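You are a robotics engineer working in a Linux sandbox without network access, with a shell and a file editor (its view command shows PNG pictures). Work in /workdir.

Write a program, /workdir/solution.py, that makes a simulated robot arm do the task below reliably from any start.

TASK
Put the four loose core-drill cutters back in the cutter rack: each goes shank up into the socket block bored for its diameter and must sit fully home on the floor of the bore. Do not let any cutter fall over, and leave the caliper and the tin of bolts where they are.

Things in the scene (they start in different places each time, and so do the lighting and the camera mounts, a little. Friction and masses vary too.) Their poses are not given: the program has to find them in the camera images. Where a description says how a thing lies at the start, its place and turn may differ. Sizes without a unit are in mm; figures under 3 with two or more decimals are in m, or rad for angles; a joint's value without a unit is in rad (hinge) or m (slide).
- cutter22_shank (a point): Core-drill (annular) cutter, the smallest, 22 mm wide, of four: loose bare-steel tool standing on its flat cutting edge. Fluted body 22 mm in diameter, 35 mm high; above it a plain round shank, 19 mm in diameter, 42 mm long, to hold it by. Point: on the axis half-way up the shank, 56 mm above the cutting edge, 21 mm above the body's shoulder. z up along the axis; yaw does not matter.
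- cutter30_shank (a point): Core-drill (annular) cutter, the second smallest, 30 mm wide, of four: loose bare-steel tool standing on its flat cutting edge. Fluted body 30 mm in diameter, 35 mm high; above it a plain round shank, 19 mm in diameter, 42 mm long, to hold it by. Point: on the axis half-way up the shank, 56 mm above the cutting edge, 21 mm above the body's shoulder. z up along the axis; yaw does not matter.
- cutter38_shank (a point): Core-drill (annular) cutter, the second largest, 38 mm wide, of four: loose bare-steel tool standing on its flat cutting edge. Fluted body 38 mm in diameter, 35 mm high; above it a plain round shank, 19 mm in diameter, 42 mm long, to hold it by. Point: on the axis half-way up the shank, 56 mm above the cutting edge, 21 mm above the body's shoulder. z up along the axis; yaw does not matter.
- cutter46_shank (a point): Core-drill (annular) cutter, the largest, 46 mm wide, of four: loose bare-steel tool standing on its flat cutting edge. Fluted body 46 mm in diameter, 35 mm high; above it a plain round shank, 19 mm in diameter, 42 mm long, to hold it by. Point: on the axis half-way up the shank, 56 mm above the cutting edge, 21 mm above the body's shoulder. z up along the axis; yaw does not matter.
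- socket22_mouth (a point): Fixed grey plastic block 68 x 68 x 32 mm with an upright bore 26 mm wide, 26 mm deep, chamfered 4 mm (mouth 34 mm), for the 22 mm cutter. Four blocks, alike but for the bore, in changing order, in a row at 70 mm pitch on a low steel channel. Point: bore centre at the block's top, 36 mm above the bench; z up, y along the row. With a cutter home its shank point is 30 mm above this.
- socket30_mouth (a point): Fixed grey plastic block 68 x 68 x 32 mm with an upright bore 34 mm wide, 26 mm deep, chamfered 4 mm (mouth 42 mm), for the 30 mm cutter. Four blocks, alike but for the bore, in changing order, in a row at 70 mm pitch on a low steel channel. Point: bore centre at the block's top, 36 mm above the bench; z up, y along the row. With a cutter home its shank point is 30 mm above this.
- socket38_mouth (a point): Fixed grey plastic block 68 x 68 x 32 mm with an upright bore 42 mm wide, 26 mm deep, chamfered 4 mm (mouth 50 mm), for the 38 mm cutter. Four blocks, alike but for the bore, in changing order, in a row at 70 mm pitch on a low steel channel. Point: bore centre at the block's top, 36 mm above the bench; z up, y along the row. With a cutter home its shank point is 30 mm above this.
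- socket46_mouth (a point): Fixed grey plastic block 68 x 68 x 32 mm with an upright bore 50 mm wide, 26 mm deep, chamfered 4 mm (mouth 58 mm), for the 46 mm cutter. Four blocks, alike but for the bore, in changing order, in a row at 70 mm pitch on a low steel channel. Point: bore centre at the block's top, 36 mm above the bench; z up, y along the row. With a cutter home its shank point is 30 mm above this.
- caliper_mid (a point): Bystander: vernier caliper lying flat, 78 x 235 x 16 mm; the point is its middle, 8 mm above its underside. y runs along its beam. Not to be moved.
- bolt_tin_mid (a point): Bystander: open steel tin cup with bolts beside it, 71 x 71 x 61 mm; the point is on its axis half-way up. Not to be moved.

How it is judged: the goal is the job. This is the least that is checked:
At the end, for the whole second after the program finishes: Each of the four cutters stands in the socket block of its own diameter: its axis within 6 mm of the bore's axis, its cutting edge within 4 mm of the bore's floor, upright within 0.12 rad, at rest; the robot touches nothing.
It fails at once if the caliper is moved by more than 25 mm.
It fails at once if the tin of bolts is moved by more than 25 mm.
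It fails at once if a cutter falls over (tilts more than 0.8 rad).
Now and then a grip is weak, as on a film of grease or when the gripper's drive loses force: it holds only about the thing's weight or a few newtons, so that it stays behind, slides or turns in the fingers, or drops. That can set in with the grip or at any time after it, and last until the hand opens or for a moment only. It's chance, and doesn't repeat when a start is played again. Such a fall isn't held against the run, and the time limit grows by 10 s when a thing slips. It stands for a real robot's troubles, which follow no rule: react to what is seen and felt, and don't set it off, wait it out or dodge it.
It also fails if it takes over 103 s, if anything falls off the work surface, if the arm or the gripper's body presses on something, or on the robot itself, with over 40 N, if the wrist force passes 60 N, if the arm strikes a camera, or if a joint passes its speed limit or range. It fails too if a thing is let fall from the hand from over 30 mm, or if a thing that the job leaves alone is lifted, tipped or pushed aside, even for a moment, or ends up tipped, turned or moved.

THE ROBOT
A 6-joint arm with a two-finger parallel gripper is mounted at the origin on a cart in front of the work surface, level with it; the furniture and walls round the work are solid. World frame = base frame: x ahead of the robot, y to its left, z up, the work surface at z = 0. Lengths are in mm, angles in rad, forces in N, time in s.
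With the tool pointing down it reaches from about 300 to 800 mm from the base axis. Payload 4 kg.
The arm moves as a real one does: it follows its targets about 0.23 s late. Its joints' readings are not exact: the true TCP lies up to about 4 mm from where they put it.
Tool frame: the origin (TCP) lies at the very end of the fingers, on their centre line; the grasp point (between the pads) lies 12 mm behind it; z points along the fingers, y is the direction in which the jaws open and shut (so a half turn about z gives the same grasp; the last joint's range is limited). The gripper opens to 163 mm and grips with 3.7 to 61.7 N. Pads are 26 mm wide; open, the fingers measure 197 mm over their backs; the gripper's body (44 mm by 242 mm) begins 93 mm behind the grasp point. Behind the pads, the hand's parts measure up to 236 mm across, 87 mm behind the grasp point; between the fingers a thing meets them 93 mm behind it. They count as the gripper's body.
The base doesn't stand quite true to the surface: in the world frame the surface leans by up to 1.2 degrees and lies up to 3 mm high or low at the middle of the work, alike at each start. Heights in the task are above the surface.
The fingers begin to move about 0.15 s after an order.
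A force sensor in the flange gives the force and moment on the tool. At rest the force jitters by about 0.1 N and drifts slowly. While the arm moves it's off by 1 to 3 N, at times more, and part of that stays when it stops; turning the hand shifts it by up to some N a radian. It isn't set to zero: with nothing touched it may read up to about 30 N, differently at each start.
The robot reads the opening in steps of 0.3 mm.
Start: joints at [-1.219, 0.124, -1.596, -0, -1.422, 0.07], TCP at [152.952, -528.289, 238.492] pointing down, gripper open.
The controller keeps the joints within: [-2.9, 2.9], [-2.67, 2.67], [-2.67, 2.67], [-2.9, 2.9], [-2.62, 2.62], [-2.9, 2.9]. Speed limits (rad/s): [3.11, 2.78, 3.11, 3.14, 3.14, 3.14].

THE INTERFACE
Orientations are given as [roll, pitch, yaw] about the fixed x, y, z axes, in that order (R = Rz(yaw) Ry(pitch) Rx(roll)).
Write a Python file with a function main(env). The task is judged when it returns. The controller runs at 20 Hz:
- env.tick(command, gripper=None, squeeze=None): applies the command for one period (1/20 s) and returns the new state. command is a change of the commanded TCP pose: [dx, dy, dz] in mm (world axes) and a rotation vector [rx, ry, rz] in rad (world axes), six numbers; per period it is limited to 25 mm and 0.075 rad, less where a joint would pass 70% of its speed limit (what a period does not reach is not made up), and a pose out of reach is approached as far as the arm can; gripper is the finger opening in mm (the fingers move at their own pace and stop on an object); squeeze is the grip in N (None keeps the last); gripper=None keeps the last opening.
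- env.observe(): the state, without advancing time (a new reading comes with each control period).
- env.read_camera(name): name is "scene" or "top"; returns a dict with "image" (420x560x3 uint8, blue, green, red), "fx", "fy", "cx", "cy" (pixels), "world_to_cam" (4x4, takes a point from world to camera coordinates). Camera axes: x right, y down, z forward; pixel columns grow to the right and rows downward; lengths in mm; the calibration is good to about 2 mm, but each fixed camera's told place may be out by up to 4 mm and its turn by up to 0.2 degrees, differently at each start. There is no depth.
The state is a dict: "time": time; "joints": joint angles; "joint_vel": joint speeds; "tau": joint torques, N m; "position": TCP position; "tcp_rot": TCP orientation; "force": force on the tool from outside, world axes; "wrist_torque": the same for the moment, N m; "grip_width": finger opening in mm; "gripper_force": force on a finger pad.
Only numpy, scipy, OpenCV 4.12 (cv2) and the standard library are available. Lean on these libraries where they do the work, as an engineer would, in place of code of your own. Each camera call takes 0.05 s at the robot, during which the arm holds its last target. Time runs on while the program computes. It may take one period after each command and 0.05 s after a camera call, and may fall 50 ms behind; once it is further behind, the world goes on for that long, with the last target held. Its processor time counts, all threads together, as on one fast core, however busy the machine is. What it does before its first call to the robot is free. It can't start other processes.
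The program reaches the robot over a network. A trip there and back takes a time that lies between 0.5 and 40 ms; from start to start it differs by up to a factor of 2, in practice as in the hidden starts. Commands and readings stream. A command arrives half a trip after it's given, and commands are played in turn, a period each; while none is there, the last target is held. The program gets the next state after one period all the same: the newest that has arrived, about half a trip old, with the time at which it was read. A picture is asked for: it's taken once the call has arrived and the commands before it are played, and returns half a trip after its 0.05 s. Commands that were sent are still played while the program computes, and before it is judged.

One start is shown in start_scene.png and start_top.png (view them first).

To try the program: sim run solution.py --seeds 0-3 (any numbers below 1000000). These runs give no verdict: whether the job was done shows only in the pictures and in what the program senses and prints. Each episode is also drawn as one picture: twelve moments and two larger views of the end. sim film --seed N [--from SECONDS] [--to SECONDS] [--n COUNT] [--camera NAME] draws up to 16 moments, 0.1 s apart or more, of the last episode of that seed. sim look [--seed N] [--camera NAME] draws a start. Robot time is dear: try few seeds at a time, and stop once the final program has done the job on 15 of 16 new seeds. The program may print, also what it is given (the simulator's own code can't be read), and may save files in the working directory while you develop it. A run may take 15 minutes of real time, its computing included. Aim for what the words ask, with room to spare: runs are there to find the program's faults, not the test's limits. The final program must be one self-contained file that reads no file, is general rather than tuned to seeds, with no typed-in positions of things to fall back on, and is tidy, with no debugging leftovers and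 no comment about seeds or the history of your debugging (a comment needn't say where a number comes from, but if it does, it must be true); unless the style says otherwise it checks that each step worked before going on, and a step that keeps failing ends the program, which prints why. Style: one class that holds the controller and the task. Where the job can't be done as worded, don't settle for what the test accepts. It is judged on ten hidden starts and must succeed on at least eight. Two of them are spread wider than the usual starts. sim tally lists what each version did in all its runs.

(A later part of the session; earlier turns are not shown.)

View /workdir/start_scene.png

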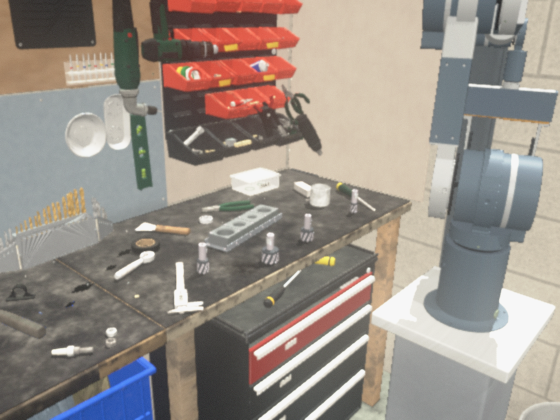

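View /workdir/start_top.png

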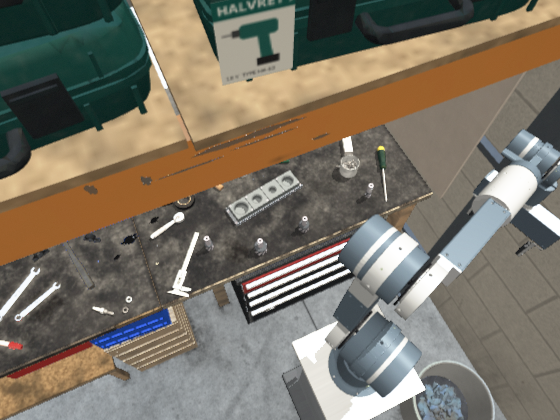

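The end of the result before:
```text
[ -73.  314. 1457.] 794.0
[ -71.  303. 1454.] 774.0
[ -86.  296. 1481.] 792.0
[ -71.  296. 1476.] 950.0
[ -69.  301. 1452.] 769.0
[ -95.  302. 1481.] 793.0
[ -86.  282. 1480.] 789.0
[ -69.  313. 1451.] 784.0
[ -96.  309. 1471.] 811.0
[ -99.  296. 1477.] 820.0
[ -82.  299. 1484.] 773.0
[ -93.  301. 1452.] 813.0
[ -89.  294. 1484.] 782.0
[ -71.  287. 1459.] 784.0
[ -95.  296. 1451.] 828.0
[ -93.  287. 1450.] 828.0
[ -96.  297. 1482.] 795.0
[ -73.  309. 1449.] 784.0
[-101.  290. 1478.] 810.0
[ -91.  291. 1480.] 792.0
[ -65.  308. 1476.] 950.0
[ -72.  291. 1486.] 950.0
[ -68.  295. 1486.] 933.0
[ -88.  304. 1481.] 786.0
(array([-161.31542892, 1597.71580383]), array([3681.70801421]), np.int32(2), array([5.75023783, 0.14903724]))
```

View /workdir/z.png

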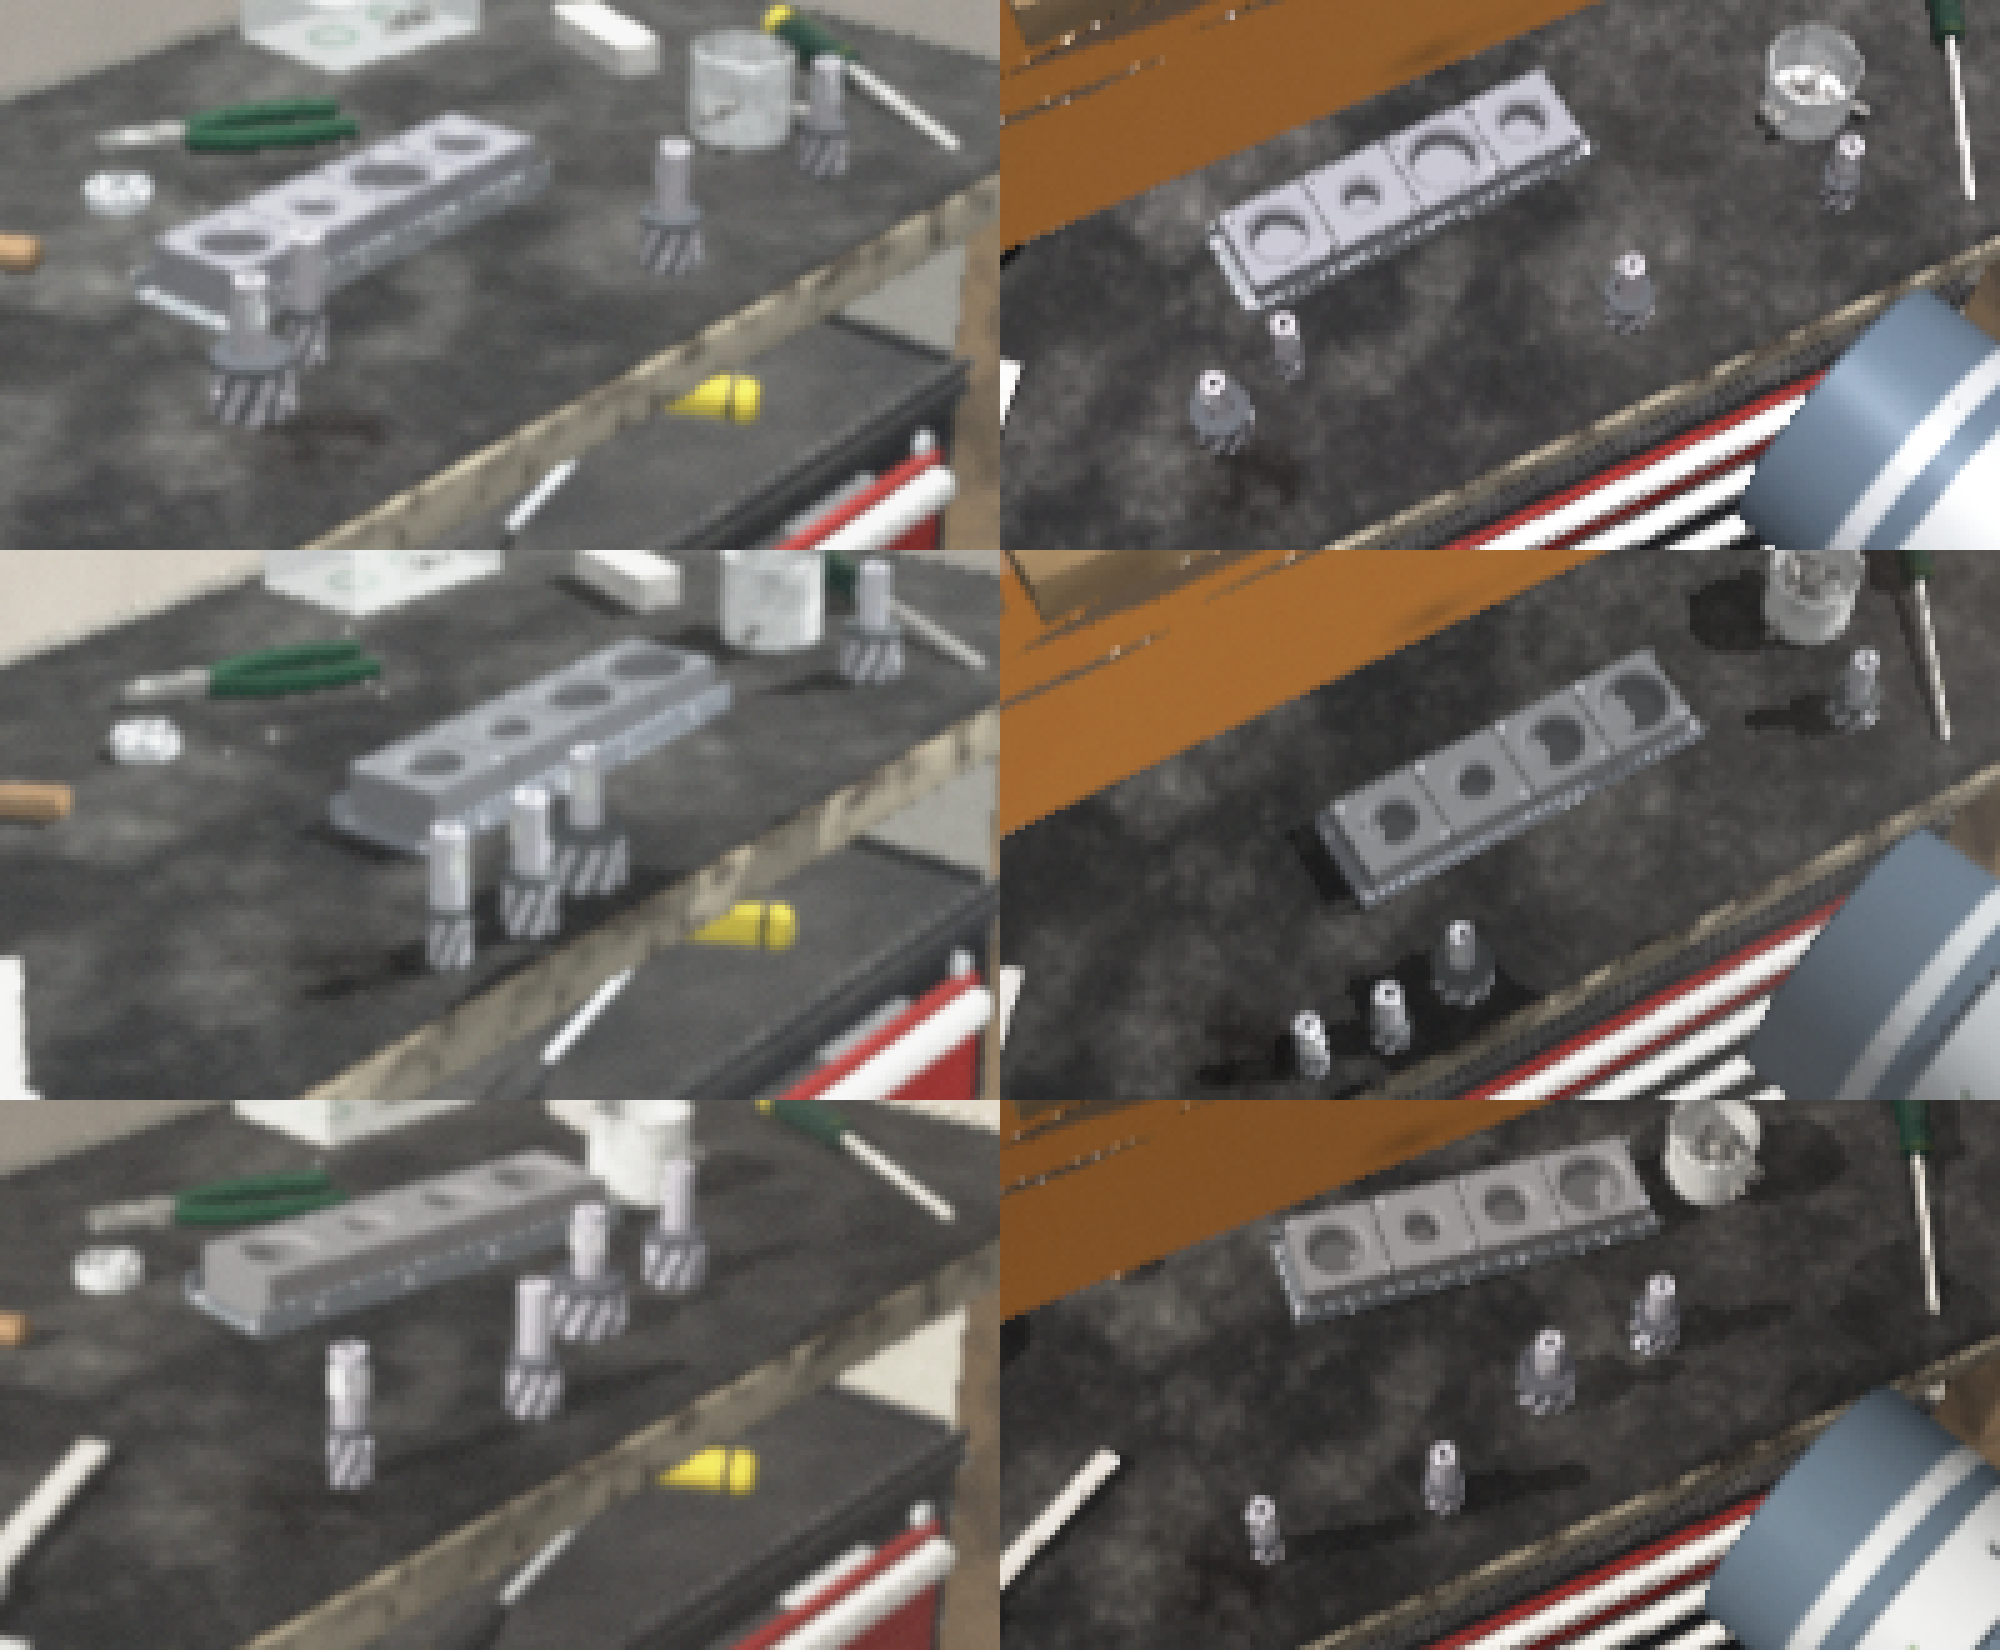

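```bash
cd /workdir; cat > probe.py <<'E'
import numpy as np, pickle
from scipy.spatial.transform import Rotation as Rot
def main(env):
    np.set_printoptions(precision=2,suppress=True)
    s=env.observe(); P=s['position'].copy(); yaw=[s['tcp_rot'][2]]; log=[]; pics=[]
    def tick(d,dy=0,g=None,sq=None):
        nonlocal s
        s=env.tick([*d,0,0,dy],g,sq); P[:]+=d; yaw[0]+=dy; log.append(dict(s,cmd=P.copy())); return s
    def move(p,y=None,v=350,g=None,wait=8):
        d=np.array(p,float)-P; dy=0 if y is None else y-yaw[0]
        n=int(max(np.linalg.norm(d)/v*1.5,abs(dy)/1.3*1.5,.4)*20)+1
        u=np.linspace(0,1,n+1);u=np.diff(3*u*u-2*u**3)
        for k in u: tick(d*k,dy*k,g)
        for _ in range(wait): tick(np.zeros(3))
    def snap(): pics.append((s,env.read_camera('scene'),env.read_camera('top')))
    move((480,-320,170),0,g=40); snap()
    for i,(x,y) in enumerate([(480,-320),(590,-240),(730,-200),(580,-30),(740,240),(580,150),(480,310)]):
        move((x,y,130),0,g=0); print('err',s['position']-P,s['tcp_rot'],s['joints'],s['force'])
        move((x,y,14),wait=10); f0=s['force'].copy()
        for k in range(120):
            tick(np.array([0,0,-.3]))
            if s['force'][2]-f0[2]>3: break
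        a=s['position'].copy()
        for _ in range(8): tick(np.zeros(3))
        print('touch',round(s['time'],1),a,s['position'],P,s['force']-f0)
        if i in(1,3,4): snap()
        move((x,y,130),wait=0)
    move((560,100,130),1.57,g=40); snap()
    move((560,100,130),-.8,g=80); snap()
    pickle.dump((log,pics),open('probe.pkl','wb'))
E
sim run probe.py --seeds 5
python3 - <<'E'
import pickle,numpy as np,cv2
np.set_printoptions(precision=2,suppress=True,linewidth=150)
log,pics=pickle.load(open('/workdir/probe.pkl','rb'))
for l in log[:190:2]: print(round(l['time'],2),l['cmd'],l['position']-l['cmd'],l['force'],round(l['grip_width'],1),round(l['gripper_force'],1))
cv2.imwrite('/workdir/z.png',np.vstack([np.hstack([p[k]['image'] for p in pics[r*3:r*3+3]]) for r in range(2) for k in (1,2)]))
E
```

View /workdir/z.png

```text
seed 5: ran (49.28 s)
  peaks (forces smoothed over 0.04 s; joint_speed as a share of its limit): {'wrist_N': 21.46, 'joint_speed': 0.49}
  printed:
    err [ 0.49 -0.66  2.67] [ 3.14 -0.   -0.  ] [-0.52  0.27 -1.64  0.   -1.23 -0.52] [ -1.14 -11.03  -1.61]
    touch 7.4 [ 480.19 -320.45   -1.33] [ 480.2  -320.45   -1.42] [ 480.  -320.    -3.7] [-3.19  2.69 18.1 ]
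    err [-2.96 -2.55  0.66] [-3.14  0.    0.  ] [-0.33  0.42 -1.46  0.   -1.26 -0.33] [ -1.58 -10.59  -1.36]
    touch 13.4 [ 590.18 -240.43   -1.18] [ 590.19 -240.44   -1.22] [ 590.  -240.    -3.7] [-3.72  1.67 16.77]
    err [-3.29 -1.46 -0.04] [-3.14  0.    0.  ] [-0.22  0.77 -0.97  0.   -1.4  -0.22] [ -2.63 -10.81  -1.31]
    touch 19.6 [ 730.2  -200.35   -1.57] [ 730.2  -200.35   -1.62] [ 730. -200.   -4.] [-3.28  1.7  12.63]
    err [ 2.18 -2.89  0.78] [ 3.14  0.   -0.  ] [ 0.01  0.29 -1.63 -0.   -1.23  0.01] [ -1.09 -11.54  -1.34]
    touch 25.5 [580.17 -30.53   1.49] [580.18 -30.53   1.43] [580. -30.  -1.] [-3.64  0.79 20.12]
    err [-1.29 -2.04  0.18] [3.14 0.   0.  ] [ 0.36  0.84 -0.86  0.   -1.44  0.36] [ -0.63 -11.17  -0.94]
    touch 31.4 [740.1  239.69   4.09] [740.11 239.69   4.04] [740.  240.    1.7] [-2.22 -0.55 11.02]
    err [2.75 2.37 1.47] [3.14 0.   0.  ] [ 0.32  0.34 -1.57  0.   -1.24  0.32] [ -1.59 -10.76  -1.84]
    touch 36.9 [580.18 149.39   3.86] [580.19 149.39   3.81] [580.  150.    1.4] [-4.06 -0.78 18.08]
    err [ 1.8  -3.27  0.63] [ 3.14  0.   -0.  ] [ 0.63  0.26 -1.66  0.   -1.22  0.63] [ -0.84 -11.5   -1.53]
    touch 41.7 [480.12 309.57   6.8 ] [480.13 309.57   6.72] [480.  310.    4.4] [-3.48 -2.37 18.57]
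seed 5 drawn, picture: /workdir/pics/film_27_5.png
1 run
0.04 [ 153.62 -527.28  237.5 ] [-0.83 -0.53  0.17] [ 1.27 -7.15 -1.34] 163.3 0.0
0.14 [ 159.99 -523.24  236.19] [-7.19 -4.57  1.5 ] [ 1.3  -7.09 -1.73] 163.3 0.0
0.24 [ 171.94 -515.65  233.71] [-17.87 -11.72   4.53] [ 0.67 -8.98 -1.2 ] 155.4 0.0
0.34 [ 188.69 -505.01  230.25] [-28.89 -19.27   7.39] [ 0.48 -7.44 -1.36] 137.2 0.0
0.44 [ 209.44 -491.83  225.96] [-39.19 -25.76   9.21] [-0.29 -7.47  0.12] 117.8 0.0
0.54 [ 233.38 -476.63  221.01] [-48.23 -31.52  10.93] [ 0.21 -8.06 -1.73] 98.0 0.0
0.64 [ 259.72 -459.9   215.56] [-55.92 -36.74  12.73] [ 0.3  -8.58 -1.64] 78.2 0.0
0.74 [ 287.66 -442.16  209.78] [-61.92 -40.97  14.2 ] [-0.84 -8.59 -1.43] 58.7 0.0
0.84 [ 316.4  -423.9   203.84] [-66.09 -43.94  15.19] [ 0.59 -7.64 -3.27] 43.0 0.0
0.94 [ 345.13 -405.65  197.89] [-68.33 -45.66  15.94] [-0.77 -7.61 -1.69] 40.5 0.0
1.04 [ 373.07 -387.91  192.11] [-68.5  -46.25  17.59] [-2.22 -7.46  0.05] 40.2 0.0
1.14 [ 399.41 -371.18  186.67] [-66.92 -45.24  17.68] [-2.18 -7.99  1.92] 39.9 0.0
1.24 [ 423.36 -355.97  181.72] [-64.78 -41.55  14.77] [-3.74 -8.6  -1.38] 39.9 0.0
1.34 [ 444.1  -342.8   177.42] [-59.85 -37.48  12.71] [-2.24 -8.62 -2.56] 39.9 0.0
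1.44 [ 460.85 -332.16  173.96] [-52.22 -32.65  11.33] [ -0.15 -10.77  -1.34] 39.9 0.0
1.54 [ 472.81 -324.57  171.49] [-42.68 -26.32   9.37] [ -0.01 -11.05  -2.51] 39.9 0.0
1.64 [ 479.17 -320.53  170.17] [-31.22 -18.55   6.77] [-0.4  -9.01 -2.2 ] 39.9 0.0
1.74 [ 480. -320.  170.] [-18.44 -10.26   4.01] [ -1.57 -10.56  -0.36] 39.9 0.0
1.84 [ 480. -320.  170.] [-9.39 -5.29  2.38] [ -0.58 -10.81  -2.  ] 39.9 0.0
1.94 [ 480. -320.  170.] [-4.71 -2.95  1.61] [ -1.26 -10.96  -1.6 ] 39.9 0.0
2.04 [ 480. -320.  170.] [-2.56 -1.89  1.37] [ -1.12 -11.13  -1.34] 39.9 0.0
2.29 [ 480.   -320.    168.63] [-0.54 -0.95  2.54] [ -1.48 -10.7   -1.15] 39.9 0.0
2.39 [ 480.   -320.    159.63] [-0.09 -0.85 11.18] [ -2.06 -11.53  -1.09] 39.9 0.0
2.49 [ 480.   -320.    146.68] [ 1.57 -1.57 22.88] [ -1.07 -11.53  -0.67] 32.0 0.0
2.59 [ 480.   -320.    135.05] [ 2.82 -2.15 28.83] [ -0.97 -11.27   0.38] 13.8 0.0
2.69 [ 480. -320.  130.] [ 1.53 -1.33 22.54] [ -0.76 -11.08  -0.69] 1.9 0.0
2.79 [ 480. -320.  130.] [-0.08 -0.38 11.46] [ -0.61 -10.97  -1.07] 0.3 0.0
2.89 [ 480. -320.  130.] [-0.5  -0.13  5.22] [ -0.78 -11.32  -2.07] 0.3 0.0
2.99 [ 480. -320.  130.] [ 0.05 -0.43  3.22] [ -0.58 -11.36  -0.92] 0.3 0.0
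3.09 [ 480. -320.  130.] [ 0.49 -0.66  2.67] [ -1.14 -11.03  -1.61] 0.3 0.0
3.19 [ 480.   -320.    117.94] [ 0.57 -0.69 14.15] [ -1.21 -11.7   -0.91] 0.3 0.0
3.29 [ 480.   -320.     89.17] [ 1.22 -1.05 40.11] [ -2.02 -11.23   1.28] 0.3 0.0
3.39 [ 480.   -320.     54.83] [ 2.19 -1.59 63.24] [ -0.75 -11.64   0.22] 0.3 0.0
3.49 [ 480.   -320.     26.06] [ 2.15 -1.57 69.93] [ -3.43 -11.97  -1.14] 0.3 0.0
3.59 [ 480. -320.   14.] [ 1.34 -1.1  54.2 ] [ -2.69 -10.43  -1.73] 0.3 0.0
3.69 [ 480. -320.   14.] [-0.34 -0.14 28.62] [-0.37 -9.98 -2.29] 0.3 0.0
3.79 [ 480. -320.   14.] [-1.64  0.61 12.46] [ -0.24 -12.19  -2.64] 0.3 0.0
3.89 [ 480. -320.   14.] [-0.76  0.11  6.38] [ -1.12 -10.32  -2.01] 0.3 0.0
3.99 [ 480. -320.   14.] [ 0.72 -0.74  5.06] [ -1.38 -11.03  -0.77] 0.3 0.0
4.09 [ 480. -320.   14.] [ 1.2  -1.02  4.19] [ -1.16 -11.33  -1.04] 0.3 0.0
4.19 [ 480.  -320.    13.4] [ 0.91 -0.85  3.52] [ -1.47 -11.26  -0.96] 0.3 0.0
4.29 [ 480.  -320.    12.8] [ 0.58 -0.66  2.95] [ -1.42 -11.39  -1.14] 0.3 0.0
4.39 [ 480.  -320.    12.2] [ 0.41 -0.57  2.64] [ -1.09 -11.19  -0.55] 0.3 0.0
4.49 [ 480.  -320.    11.6] [ 0.33 -0.52  2.5 ] [ -1.24 -10.61  -0.41] 0.3 0.0
4.59 [ 480. -320.   11.] [ 0.28 -0.49  2.43] [ -0.49 -11.64  -0.7 ] 0.3 0.0
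4.69 [ 480.  -320.    10.4] [ 0.24 -0.47  2.38] [ -0.53 -11.01  -0.65] 0.3 0.0
4.79 [ 480.  -320.     9.8] [ 0.21 -0.46  2.34] [ -0.69 -11.62  -1.2 ] 0.3 0.0
4.89 [ 480.  -320.     9.2] [ 0.2  -0.45  2.32] [ -1.23 -11.1   -1.64] 0.3 0.0
4.99 [ 480.  -320.     8.6] [ 0.2  -0.44  2.31] [ -1.4  -11.14  -1.23] 0.3 0.0
5.09 [ 480. -320.    8.] [ 0.19 -0.44  2.31] [ -0.92 -10.42  -0.82] 0.3 0.0
5.19 [ 480.  -320.     7.4] [ 0.19 -0.44  2.3 ] [ -0.9  -10.74  -0.67] 0.3 0.0
5.29 [ 480.  -320.     6.8] [ 0.19 -0.44  2.3 ] [ -1.11 -10.89  -1.1 ] 0.3 0.0
5.39 [ 480.  -320.     6.2] [ 0.19 -0.44  2.3 ] [ -0.48 -10.65  -1.55] 0.3 0.0
5.49 [ 480.  -320.     5.6] [ 0.19 -0.44  2.3 ] [ -0.62 -11.42  -1.65] 0.3 0.0
5.59 [ 480. -320.    5.] [ 0.18 -0.44  2.3 ] [ -0.31 -11.57  -1.59] 0.3 0.0
5.69 [ 480.  -320.     4.4] [ 0.19 -0.44  2.3 ] [ -0.65 -11.79  -1.57] 0.3 0.0
5.79 [ 480.  -320.     3.8] [ 0.18 -0.44  2.3 ] [ -0.63 -11.87  -1.17] 0.3 0.0
5.89 [ 480.  -320.     3.2] [ 0.19 -0.44  2.3 ] [ -0.86 -11.61  -1.06] 0.3 0.0
5.99 [ 480.  -320.     2.6] [ 0.18 -0.44  2.3 ] [ -0.69 -11.19  -0.88] 0.3 0.0
6.09 [ 480. -320.    2.] [ 0.18 -0.44  2.3 ] [ -0.57 -11.05  -1.43] 0.3 0.0
6.19 [ 480.  -320.     1.4] [ 0.18 -0.44  2.3 ] [ -1.02 -11.54  -1.17] 0.3 0.0
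6.29 [ 480.  -320.     0.8] [ 0.18 -0.44  2.3 ] [ -1.17 -11.24  -1.75] 0.3 0.0
6.39 [ 480.  -320.     0.2] [ 0.19 -0.44  2.3 ] [ -1.08 -10.93  -1.24] 0.3 0.0
6.49 [ 480.  -320.    -0.4] [ 0.18 -0.44  2.3 ] [ -0.63 -10.86  -1.28] 0.3 0.0
6.59 [ 480. -320.   -1.] [ 0.18 -0.44  2.3 ] [ -0.94 -10.79  -1.02] 0.3 0.0
6.69 [ 480.  -320.    -1.6] [ 0.18 -0.44  2.3 ] [ -0.67 -11.17  -0.99] 0.3 0.0
6.79 [ 480.  -320.    -2.2] [ 0.18 -0.44  2.3 ] [ -0.7  -11.55  -1.41] 0.3 0.0
6.89 [ 480.  -320.    -2.8] [ 0.18 -0.44  2.3 ] [ -0.97 -11.12  -1.35] 0.3 0.0
6.99 [ 480.  -320.    -3.4] [ 0.18 -0.44  2.3 ] [ -0.9  -10.77  -1.61] 0.3 0.0
7.09 [ 480.  -320.    -3.7] [ 0.19 -0.45  2.32] [-2.95 -9.51 11.17] 0.3 6.3
7.19 [ 480.  -320.    -3.7] [ 0.2  -0.45  2.32] [-2.74 -9.5  11.3 ] 0.3 6.3
7.29 [ 480.  -320.    -3.7] [ 0.2  -0.45  2.28] [-3.5  -8.94 16.18] 0.3 8.8
7.39 [ 480.  -320.    -3.7] [ 0.2  -0.45  2.28] [-4.2  -8.54 16.66] 0.3 9.2
7.49 [ 480.   -320.     -1.07] [ 0.2  -0.45 -0.35] [-4.05 -8.45 16.88] 0.3 9.2
7.59 [ 480.   -320.     17.19] [  0.2   -0.45 -18.61] [-4.24 -8.59 17.  ] 0.3 9.2
7.69 [ 480.   -320.     46.59] [ -0.7    0.07 -46.26] [ -1.23 -12.1   -2.26] 0.3 0.0
7.79 [ 480.   -320.     79.71] [ -4.27   2.12 -68.21] [ -1.58 -10.73  -1.85] 0.3 0.0
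7.89 [ 480.   -320.    109.11] [ -3.49   1.67 -74.2 ] [  0.56 -10.91  -2.45] 0.3 0.0
7.99 [ 480.   -320.    127.37] [ -1.45   0.5  -63.53] [  0.24 -11.23  -2.27] 0.3 0.0
8.09 [ 482.16 -318.43  130.  ] [ -2.11  -1.94 -39.05] [ -0.19 -11.56  -0.39] 0.3 0.0
8.19 [ 497.19 -307.5   130.  ] [-16.06 -13.12 -19.68] [ -0.74 -11.24  -1.18] 0.3 0.0
8.29 [ 521.38 -289.91  130.  ] [-36.37 -27.35  -9.52] [ -1.23 -11.33  -1.71] 0.3 0.0
8.39 [ 548.62 -270.09  130.  ] [-51.54 -38.52  -3.49] [ -1.67 -11.83  -2.27] 0.3 0.0
8.49 [ 572.81 -252.5   130.  ] [-56.24 -42.64  -0.71] [ -1.46 -10.79  -1.73] 0.3 0.0
8.59 [ 587.84 -241.57  130.  ] [-48.84 -37.45  -0.16] [-0.14 -8.76 -1.38] 0.3 0.0
8.69 [ 590. -240.  130.] [-29.8  -23.45  -0.39] [  0.69 -11.99  -2.89] 0.3 0.0
8.79 [ 590. -240.  130.] [-14.7  -11.91  -0.94] [  0.96 -10.45  -0.9 ] 0.3 0.0
8.89 [ 590. -240.  130.] [-7.29 -5.71 -0.94] [ -0.58 -10.99  -1.14] 0.3 0.0
8.99 [ 590. -240.  130.] [-4.   -3.15  0.06] [ -1.51 -11.53  -1.22] 0.3 0.0
9.09 [ 590.   -240.    126.75] [-2.15 -2.17  4.37] [ -1.44 -10.77  -1.06] 0.3 0.0
9.19 [ 590.   -240.    104.94] [-1.27 -1.58 25.96] [ -0.62 -11.05  -0.33] 0.3 0.0
9.29 [ 590. -240.   72.] [ 1.37 -1.88 54.53] [ -1.51 -11.63   0.26] 0.3 0.0
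9.39 [ 590.   -240.     39.06] [ 3.67 -2.25 71.55] [ -0.85 -10.67  -1.16] 0.3 0.0
9.49 [ 590.   -240.     17.25] [ 2.79 -1.78 66.95] [ -1.11 -11.85  -0.69] 0.3 0.0
9.59 [ 590. -240.   14.] [ 1.38 -1.28 42.13] [ -2.27 -12.06   0.02] 0.3 0.0
```

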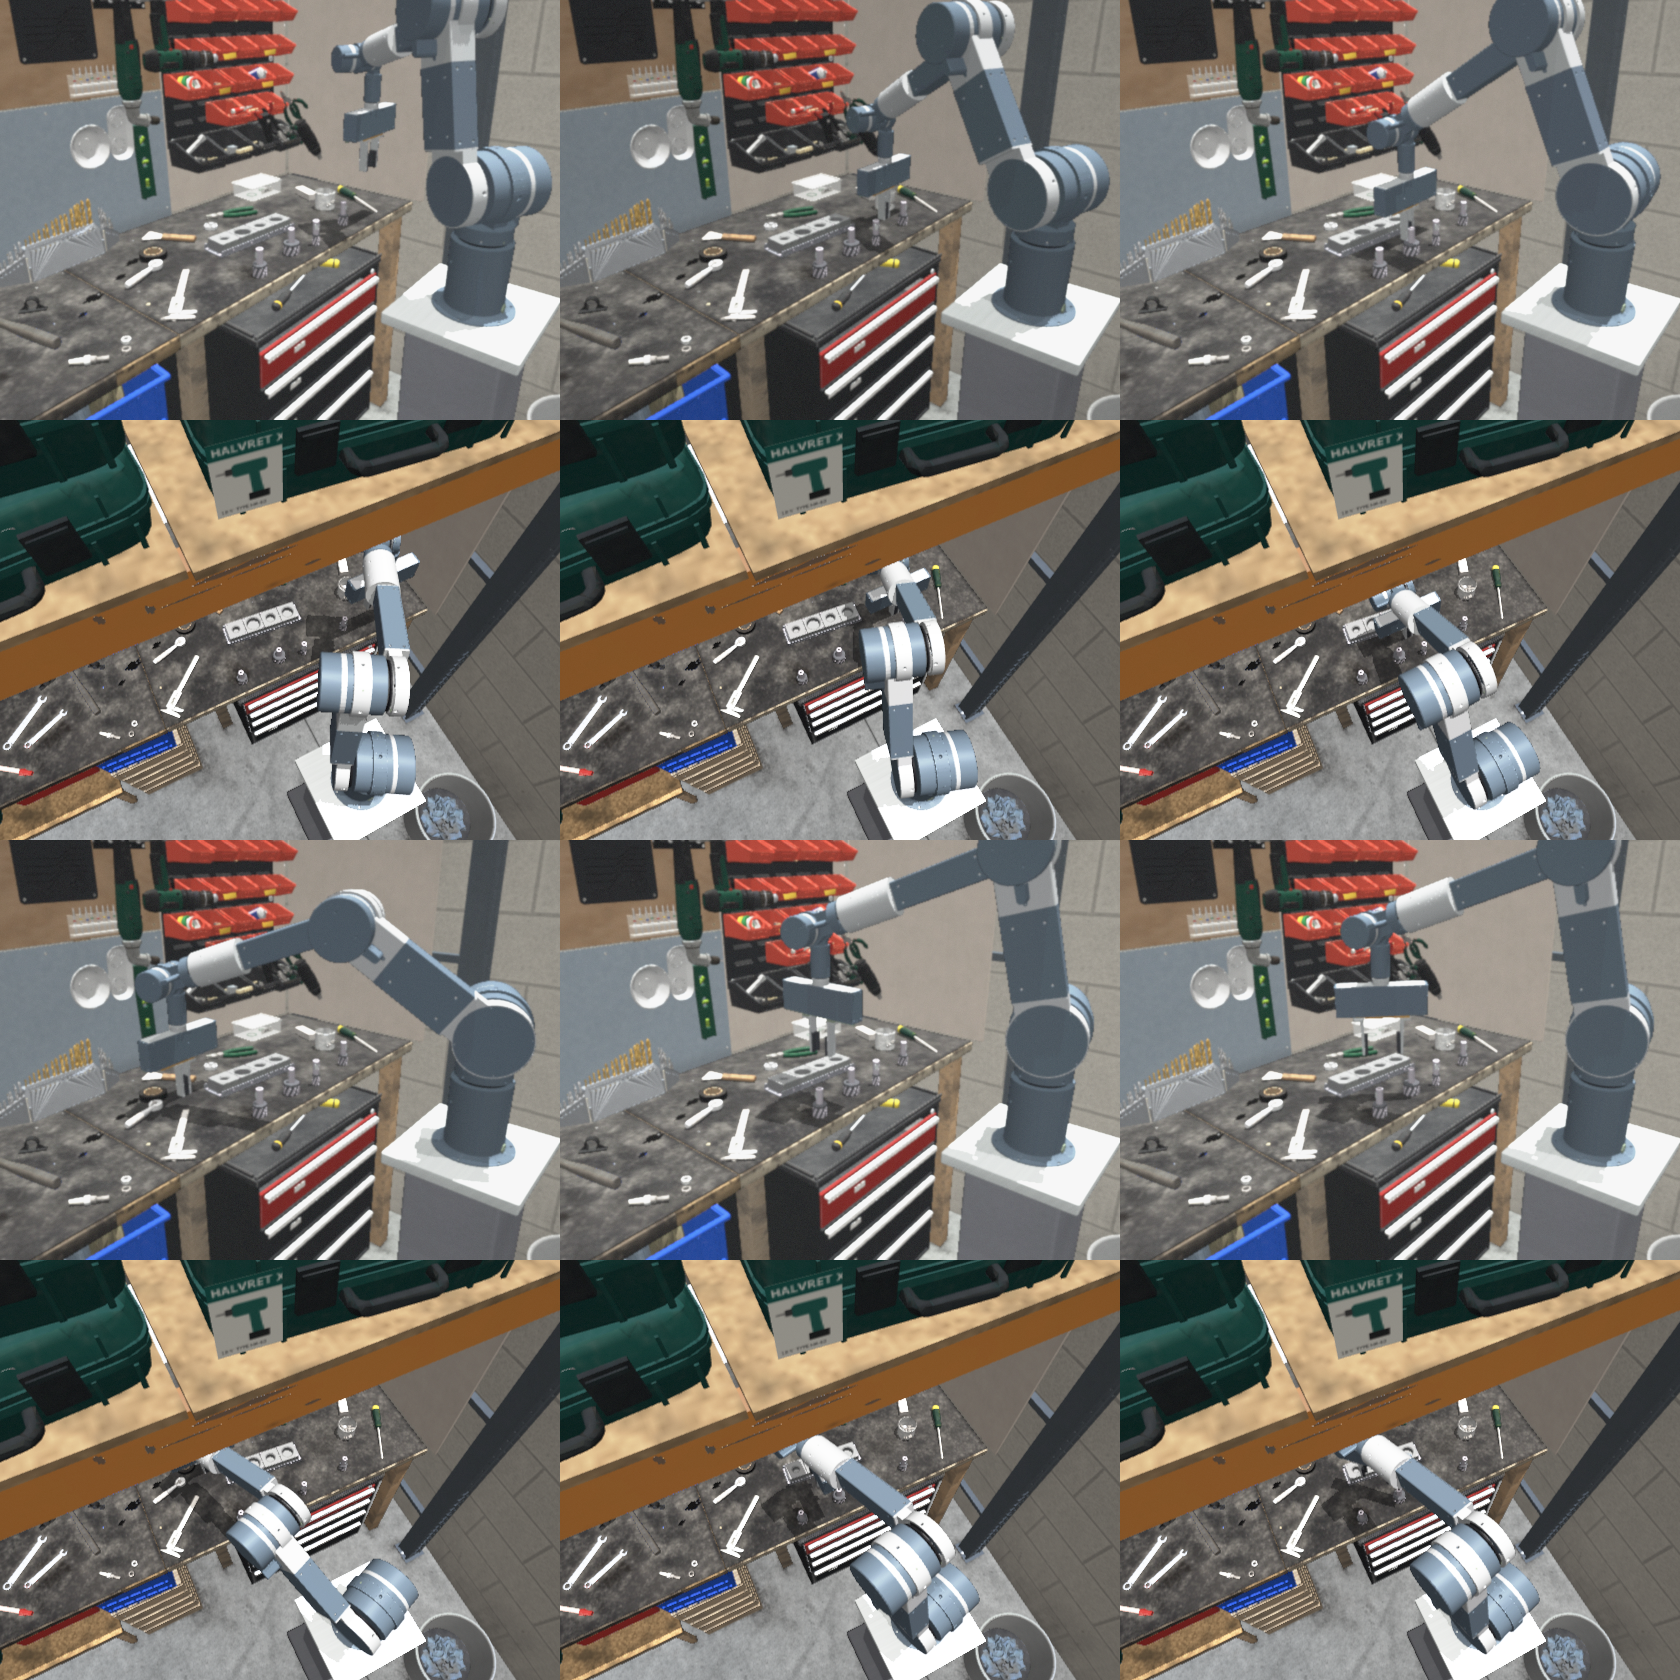

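```bash
cd /workdir; cat > per.py <<'E'
import pickle,glob,cv2,numpy as np,time,itertools
from scipy import ndimage, optimize
from scipy.spatial.transform import Rotation as Rot
np.set_printoptions(precision=2,suppress=True,linewidth=170)
T=np.array([(480,-320,-1.3),(590,-240,-1.15),(730,-200,-1.55),(580,-30,1.5),(740,240,4.1),(580,150,3.9),(480,310,6.8)])
k=np.linalg.lstsq(np.c_[T[:,:2],np.ones(7)],T[:,2],rcond=None)[0]
B=np.eye(4);B[:3,:3]=Rot.from_rotvec([k[1],-k[0],0]).as_matrix();B[2,3]=k[2]
def load(s):
    d=pickle.load(open(f'data/s{s:03d}.pkl','rb'));V={}
    for n in('scene','top'):
        c=d[n][0];K=np.array([[c['fx'],0,c['cx']],[0,c['fy'],c['cy']],[0,0,1]])
        M=c['world_to_cam']@B
        V[n]=dict(img=np.mean([x['image'] for x in d[n]],0).astype('f'),P=K@M[:3],eye=np.linalg.inv(M)[:3,3])
    return V
def proj(v,p):
    q=p@v['P'][:,:3].T+v['P'][:,3];return q[...,:2]/q[...,2:]
def samp(v,p,img=None):
    uv=proj(v,p).astype('f');sh=uv.shape[:-1]
    if uv.ndim!=3: uv=uv.reshape(1,-1,2)
    im=v['img'] if img is None else img
    return cv2.remap(im,uv,None,cv2.INTER_LINEAR,borderMode=cv2.BORDER_REPLICATE).reshape(sh+im.shape[2:])
def grid(xs,ys,h):
    X,Y=np.meshgrid(xs,ys,indexing='ij');return np.stack([X,Y,X*0+h],-1)
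def ringk(step):
    a=np.arange(-14,14.01,step);r=np.hypot(*np.meshgrid(a,a))
    return cv2.GaussianBlur(((r>3.5)&(r<9.3)).astype('f'),(0,0),1.7/step),(r<=14).astype('f')
def rings(V):
    G=grid(np.arange(380,860,1.5),np.arange(-520,520,1.5),77.)
    g=samp(V['top'],G).min(-1)
    a=np.arange(-9,10)*1.5;r=np.hypot(*np.meshgrid(a,a))
    # weakest-sector contrast
    ang=np.arange(12)*np.pi/6
    def sh(rad,t): return cv2.warpAffine(g,np.array([[1,0,rad*np.cos(t)/1.5],[0,1,rad*np.sin(t)/1.5]]),g.shape[::-1],borderMode=cv2.BORDER_REPLICATE)
    ring=np.array([sh(6.3,t) for t in ang]);out=np.array([sh(13,t) for t in ang])
    sc=np.minimum(ring.mean(0)-g,ring.mean(0)-out.mean(0))-0*ring.std(0)
    tk,m=ringk(1.5)
    ncc=np.pad(cv2.matchTemplate(g,tk,cv2.TM_CCOEFF_NORMED),9)
    pk=(ncc==ndimage.maximum_filter(ncc,15))&(ncc>.45)&(ring.mean(0)>130)
    o=[(G[i,j,0],G[i,j,1],ncc[i,j],sc[i,j],ring[:,i,j].mean(),ring[:,i,j].min()) for i,j in zip(*np.nonzero(pk))]
    return np.array(sorted(o,key=lambda a:-a[2]))
if __name__=='__main__':
    print(k*1000,T[:,2]-np.c_[T[:,:2],np.ones(7)]@k)
    for s in range(24):
        V=load(s);t=time.time();r=rings(V);print(s,len(r),time.time()-t);print(r[:7])
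E
python3 per.py
```

```text
[  -6.94   12.9  6067.85] [ 0.09 -0.03  0.03 -0.15  0.07 -0.08  0.06]
0 47 0.06427407264709473
[[ 497.    257.      0.92   76.15  216.99  209.07]
 [ 536.    -88.      0.9    65.89  217.05  203.49]
 [ 527.    174.5     0.89   60.95  216.98  203.22]
 [ 500.   -283.      0.86   63.19  210.19  185.45]
 [ 618.5  -329.5     0.8   -23.09  230.6   217.52]
 [ 588.5   324.5     0.7   -14.05  236.25  213.88]
 [ 660.5   450.5     0.66  -14.58  231.69  203.23]]
1 41 0.050911664962768555
[[ 491.    -76.      0.92   57.53  205.21  191.77]
 [ 488.   -178.      0.92   65.28  199.25  179.66]
 [ 494.    237.5     0.9    66.87  207.08  186.95]
 [ 489.5    54.5     0.9    56.96  201.63  179.61]
 [ 624.5   201.5     0.68   -7.3   176.16  149.75]
 [ 593.   -322.      0.66    7.28  197.29  171.11]
 [ 653.    455.      0.65  -16.12  225.51  175.92]]
2 44 0.03729057312011719
[[ 528.5   305.      0.9    76.37  211.36  196.44]
 [ 561.5    81.5     0.85   53.75  212.21  193.91]
 [ 522.5  -139.      0.82   36.65  211.43  188.45]
 [ 551.    -91.      0.8    48.98  217.    206.4 ]
 [ 662.    453.5     0.66  -25.12  227.69  187.14]
 [ 630.5   330.5     0.64  -14.05  235.62  209.33]
 [ 567.5  -214.      0.63  -16.78  177.17  158.77]]
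3 43 0.03697347640991211
[[ 524.   -304.      0.92   52.22  203.31  171.99]
 [ 555.5   198.5     0.92   64.84  213.41  185.58]
 [ 509.   -110.5     0.91   48.76  204.93  183.89]
 [ 576.5   135.5     0.9    75.73  208.29  193.27]
 [ 576.5  -316.      0.71    7.11  229.97  178.8 ]
 [ 657.5   447.5     0.67  -12.32  235.18  197.52]
 [ 626.    326.      0.64  -11.48  240.31  201.3 ]]
4 45 0.038190603256225586
[[ 582.5   297.5     0.94   61.44  221.93  214.81]
 [ 597.5  -322.      0.92   39.17  212.98  200.36]
 [ 584.      3.5     0.88   55.53  213.51  198.28]
 [ 479.     -8.5     0.87   44.85  216.85  206.95]
 [ 485.   -311.5     0.81  -25.12  228.06  217.9 ]
 [ 630.5   303.5     0.66  -10.98  243.02  212.69]
 [ 650.    449.      0.65  -15.41  235.29  177.78]]
5 45 0.033579349517822266
[[ 504.5  -232.      0.96   48.11  227.31  214.81]
 [ 498.5    42.5     0.95   69.53  231.99  221.52]
 [ 479.    -49.      0.94   55.75  234.98  218.6 ]
 [ 479.    200.      0.93   91.26  238.14  228.86]
 [ 581.   -299.5     0.7   -46.07  166.39  145.36]
 [ 627.5  -301.      0.68  -28.67  224.51  206.57]
 [ 603.5   -79.      0.66   -4.59  220.5   201.22]]
6 48 0.034940242767333984
[[ 557.   -124.      0.94   67.35  207.47  198.41]
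 [ 582.5   261.5     0.93   72.67  218.97  208.52]
 [ 594.5  -302.5     0.92   38.89  199.09  161.97]
 [ 617.      2.      0.88   77.89  211.88  199.43]
 [ 695.   -161.5     0.66  -10.38  173.4   159.98]
 [ 659.    450.5     0.65  -19.06  228.68  184.27]
 [ 609.5   335.      0.65  -11.54  240.46  223.38]]
7 41 0.03919172286987305
[[ 567.5   221.      0.95   96.04  213.02  207.73]
 [ 527.     47.      0.95   56.14  211.53  198.46]
 [ 488.   -130.      0.93   36.22  204.46  189.64]
 [ 578.   -145.      0.93   58.45  203.06  184.71]
 [ 660.5   453.5     0.66  -20.67  232.95  204.4 ]
 [ 644.   -275.5     0.65   50.42  214.3   170.34]
 [ 597.5   312.5     0.63  -11.55  241.38  218.13]]
8 49 0.03492999076843262
[[ 545.     36.5     0.95   85.98  233.64  225.37]
 [ 593.    -73.      0.9    16.99  220.72  203.01]
 [ 582.5   276.5     0.9    78.7   229.42  222.26]
 [ 576.5  -202.      0.9    73.25  230.    218.18]
 [ 561.5  -296.5     0.79   -9.91  244.01  230.58]
 [ 654.5   450.5     0.66  -18.51  234.79  187.93]
 [ 599.   -286.      0.66   -3.92  170.8   143.04]]
9 48 0.03591465950012207
[[ 518.     93.5     0.95   33.26  231.29  220.01]
 [ 536.    -64.      0.95   24.45  231.45  221.15]
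 [ 545.   -160.      0.93   54.05  230.83  213.23]
 [ 582.5   210.5     0.93   65.73  235.13  222.02]
 [ 695.    159.5     0.73  -16.2   133.35  124.84]
 [ 758.    176.      0.72   -6.27  138.8   131.66]
 [ 590.    306.5     0.71   -8.13  246.87  217.94]]
10 48 0.034615278244018555
[[ 500.   -100.      0.92   74.23  205.78  184.28]
 [ 527.     36.5     0.89   42.5   206.43  189.34]
 [ 590.    266.      0.89   65.81  202.3   186.82]
 [ 543.5   -38.5     0.87   21.4   196.04  165.49]
 [ 602.    323.      0.72  -13.49  234.54  202.  ]
 [ 656.    452.      0.66  -15.3   235.12  198.95]
 [ 623.   -314.5     0.64  -35.65  209.81  144.03]]
11 49 0.039926767349243164
[[ 468.5   141.5     0.89   66.04  220.92  206.87]
 [ 476.   -140.5     0.88   60.82  212.72  199.61]
 [ 534.5   200.      0.88   67.66  218.85  202.93]
 [ 575.   -287.5     0.78   13.46  211.13  174.91]
 [ 596.    245.      0.72  -17.    229.41  189.79]
 [ 753.5    71.      0.71   -6.06  194.29  163.03]
 [ 680.     98.      0.68   -2.77  149.03  121.15]]
12 47 0.03853154182434082
[[ 510.5   153.5     0.94   51.8   239.58  223.81]
 [ 539.    320.      0.94   81.33  242.43  230.9 ]
 [ 477.5   -31.      0.91   85.11  237.72  228.64]
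 [ 575.   -133.      0.91   57.7   236.03  220.93]
 [ 690.5   159.5     0.73  -12.51  132.13  121.61]
 [ 585.5  -284.5     0.72  -32.11  220.03  195.95]
 [ 603.5   315.5     0.7    -7.61  247.39  216.33]]
13 44 0.03383660316467285
[[ 600.5   282.5     0.93   55.83  226.84  210.13]
 [ 479.    -64.      0.92   89.26  221.7   214.63]
 [ 540.5    62.      0.9    64.22  221.27  208.84]
 [ 551.   -290.5     0.89   78.76  225.58  214.78]
 [ 609.5  -355.      0.83  -24.28  226.99  216.69]
 [ 641.   -191.5     0.68   -8.2   168.61  157.97]
 [ 630.5   326.      0.65  -13.34  238.02  197.  ]]
14 55 0.0331873893737793
[[ 606.5   110.      0.89   37.48  202.34  187.24]
 [ 533.    131.      0.89   54.71  222.22  199.51]
 [ 500.   -167.5     0.88   18.7   203.58  186.86]
 [ 510.5    17.      0.88   55.07  207.76  195.06]
 [ 630.5  -248.5     0.67   -5.5   180.71  166.32]
 [ 653.    456.5     0.66  -11.51  242.17  213.86]
 [ 599.    320.      0.65  -13.14  238.22  201.14]]
15 51 0.033382415771484375
[[ 489.5  -181.      0.94   49.75  240.84  229.47]
 [ 486.5   195.5     0.93   84.44  243.92  239.64]
 [ 482.     83.      0.92   40.17  239.79  230.35]
 [ 486.5   -61.      0.92   70.36  244.35  236.47]
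 [ 587.   -329.5     0.8     1.93  240.56  215.94]
 [ 654.5   453.5     0.67  -10.73  243.94  224.53]
 [ 594.5   306.5     0.66   -9.56  245.44  215.36]]
16 50 0.0349123477935791
[[ 600.5   237.5     0.94   80.89  240.48  232.01]
 [ 542.    149.      0.93   63.08  239.9   232.39]
 [ 587.   -139.      0.93   70.53  229.21  207.24]
 [ 537.5    17.      0.91   31.69  232.44  224.46]
 [ 563.   -296.5     0.73  -12.96  226.02  211.76]
 [ 593.    321.5     0.65   -7.91  247.09  231.15]
 [ 656.    447.5     0.65  -12.06  242.82  216.89]]
17 40 0.0326995849609375
[[ 461.   -175.      0.95   68.95  198.11  172.39]
 [ 552.5   120.5     0.92   46.23  189.45  164.82]
 [ 476.    251.      0.9    72.24  206.08  191.86]
 [ 498.5   -71.5     0.86   36.34  178.89  153.09]
 [ 558.5  -272.5     0.76  -12.12  188.66  152.97]
 [ 653.     75.5     0.69   -8.59  154.05  132.52]
 [ 594.5  -170.5     0.65   -1.6   158.91  155.81]]
18 46 0.03735208511352539
[[ 537.5   257.      0.92   67.07  202.31  185.94]
 [ 543.5  -184.      0.91   61.72  207.51  190.23]
 [ 548.    152.      0.89   46.35  202.37  190.35]
 [ 591.5    44.      0.88   47.65  196.32  180.15]
 [ 623.   -244.      0.71  -26.4   226.69  194.98]
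 [ 578.    269.      0.71  -18.01  227.68  173.12]
 [ 654.5   455.      0.65  -25.04  226.87  184.38]]
19 42 0.03572201728820801
[[ 482.     74.      0.94   52.06  211.33  194.37]
 [ 611.    263.      0.93   55.4   202.    179.91]
 [ 501.5  -115.      0.92   73.43  218.74  210.87]
 [ 524.    164.      0.9    52.05  200.81  180.14]
 [ 657.5   456.5     0.66  -17.35  234.09  211.21]
 [ 594.5   332.      0.63  -19.7   227.61  172.57]
 [ 657.5    74.      0.63    1.06  166.4   156.23]]
20 41 0.03740262985229492
[[ 531.5  -347.5     0.87   36.94  175.75  156.91]
 [ 465.5    95.      0.84   61.78  195.55  169.95]
 [ 482.     27.5     0.8    54.46  158.45  113.74]
 [ 471.5   153.5     0.77   24.35  197.01  175.08]
 [ 612.5  -199.      0.72   -9.    130.47  122.43]
 [ 702.5  -350.5     0.68   -2.12  222.14  215.8 ]
 [ 563.   -130.      0.67   -4.05  141.21  135.77]]
21 46 0.033356666564941406
[[ 507.5   -61.      0.95   58.04  219.96  207.01]
 [ 509.     56.      0.94   86.7   218.33  194.94]
 [ 494.   -233.5     0.93   48.65  206.74  178.14]
 [ 500.    207.5     0.91   68.35  218.84  211.11]
 [ 602.   -325.      0.78    9.6   214.14  198.58]
 [ 663.5   455.      0.66  -17.77  235.64  196.3 ]
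 [ 600.5  -106.      0.64   -8.27  193.52  175.63]]
22 50 0.034071922302246094
[[ 536.    -80.5     0.94   64.16  231.65  218.27]
 [ 500.   -188.5     0.93   69.53  238.42  226.38]
 [ 582.5   168.5     0.92   44.11  236.38  223.88]
 [ 488.     -4.      0.91   57.41  237.85  226.24]
 [ 695.   -350.5     0.71  -31.93  219.04  190.44]
 [ 587.   -118.      0.68   -1.82  194.79  183.49]
 [ 659.    449.      0.67  -13.17  241.34  224.05]]
23 44 0.03255009651184082
[[ 515.    156.5     0.82   45.75  180.75  165.02]
 [ 498.5    21.5     0.82   52.06  184.49  167.08]
 [ 552.5  -187.      0.8    37.82  181.83  147.01]
 [ 546.5   -89.5     0.76   50.76  183.26  160.71]
 [ 515.   -151.      0.73   -3.13  139.68   75.87]
 [ 597.5   242.      0.71  -17.7   205.13  160.55]
 [ 659.    449.      0.68  -34.83  200.26  146.03]]
```

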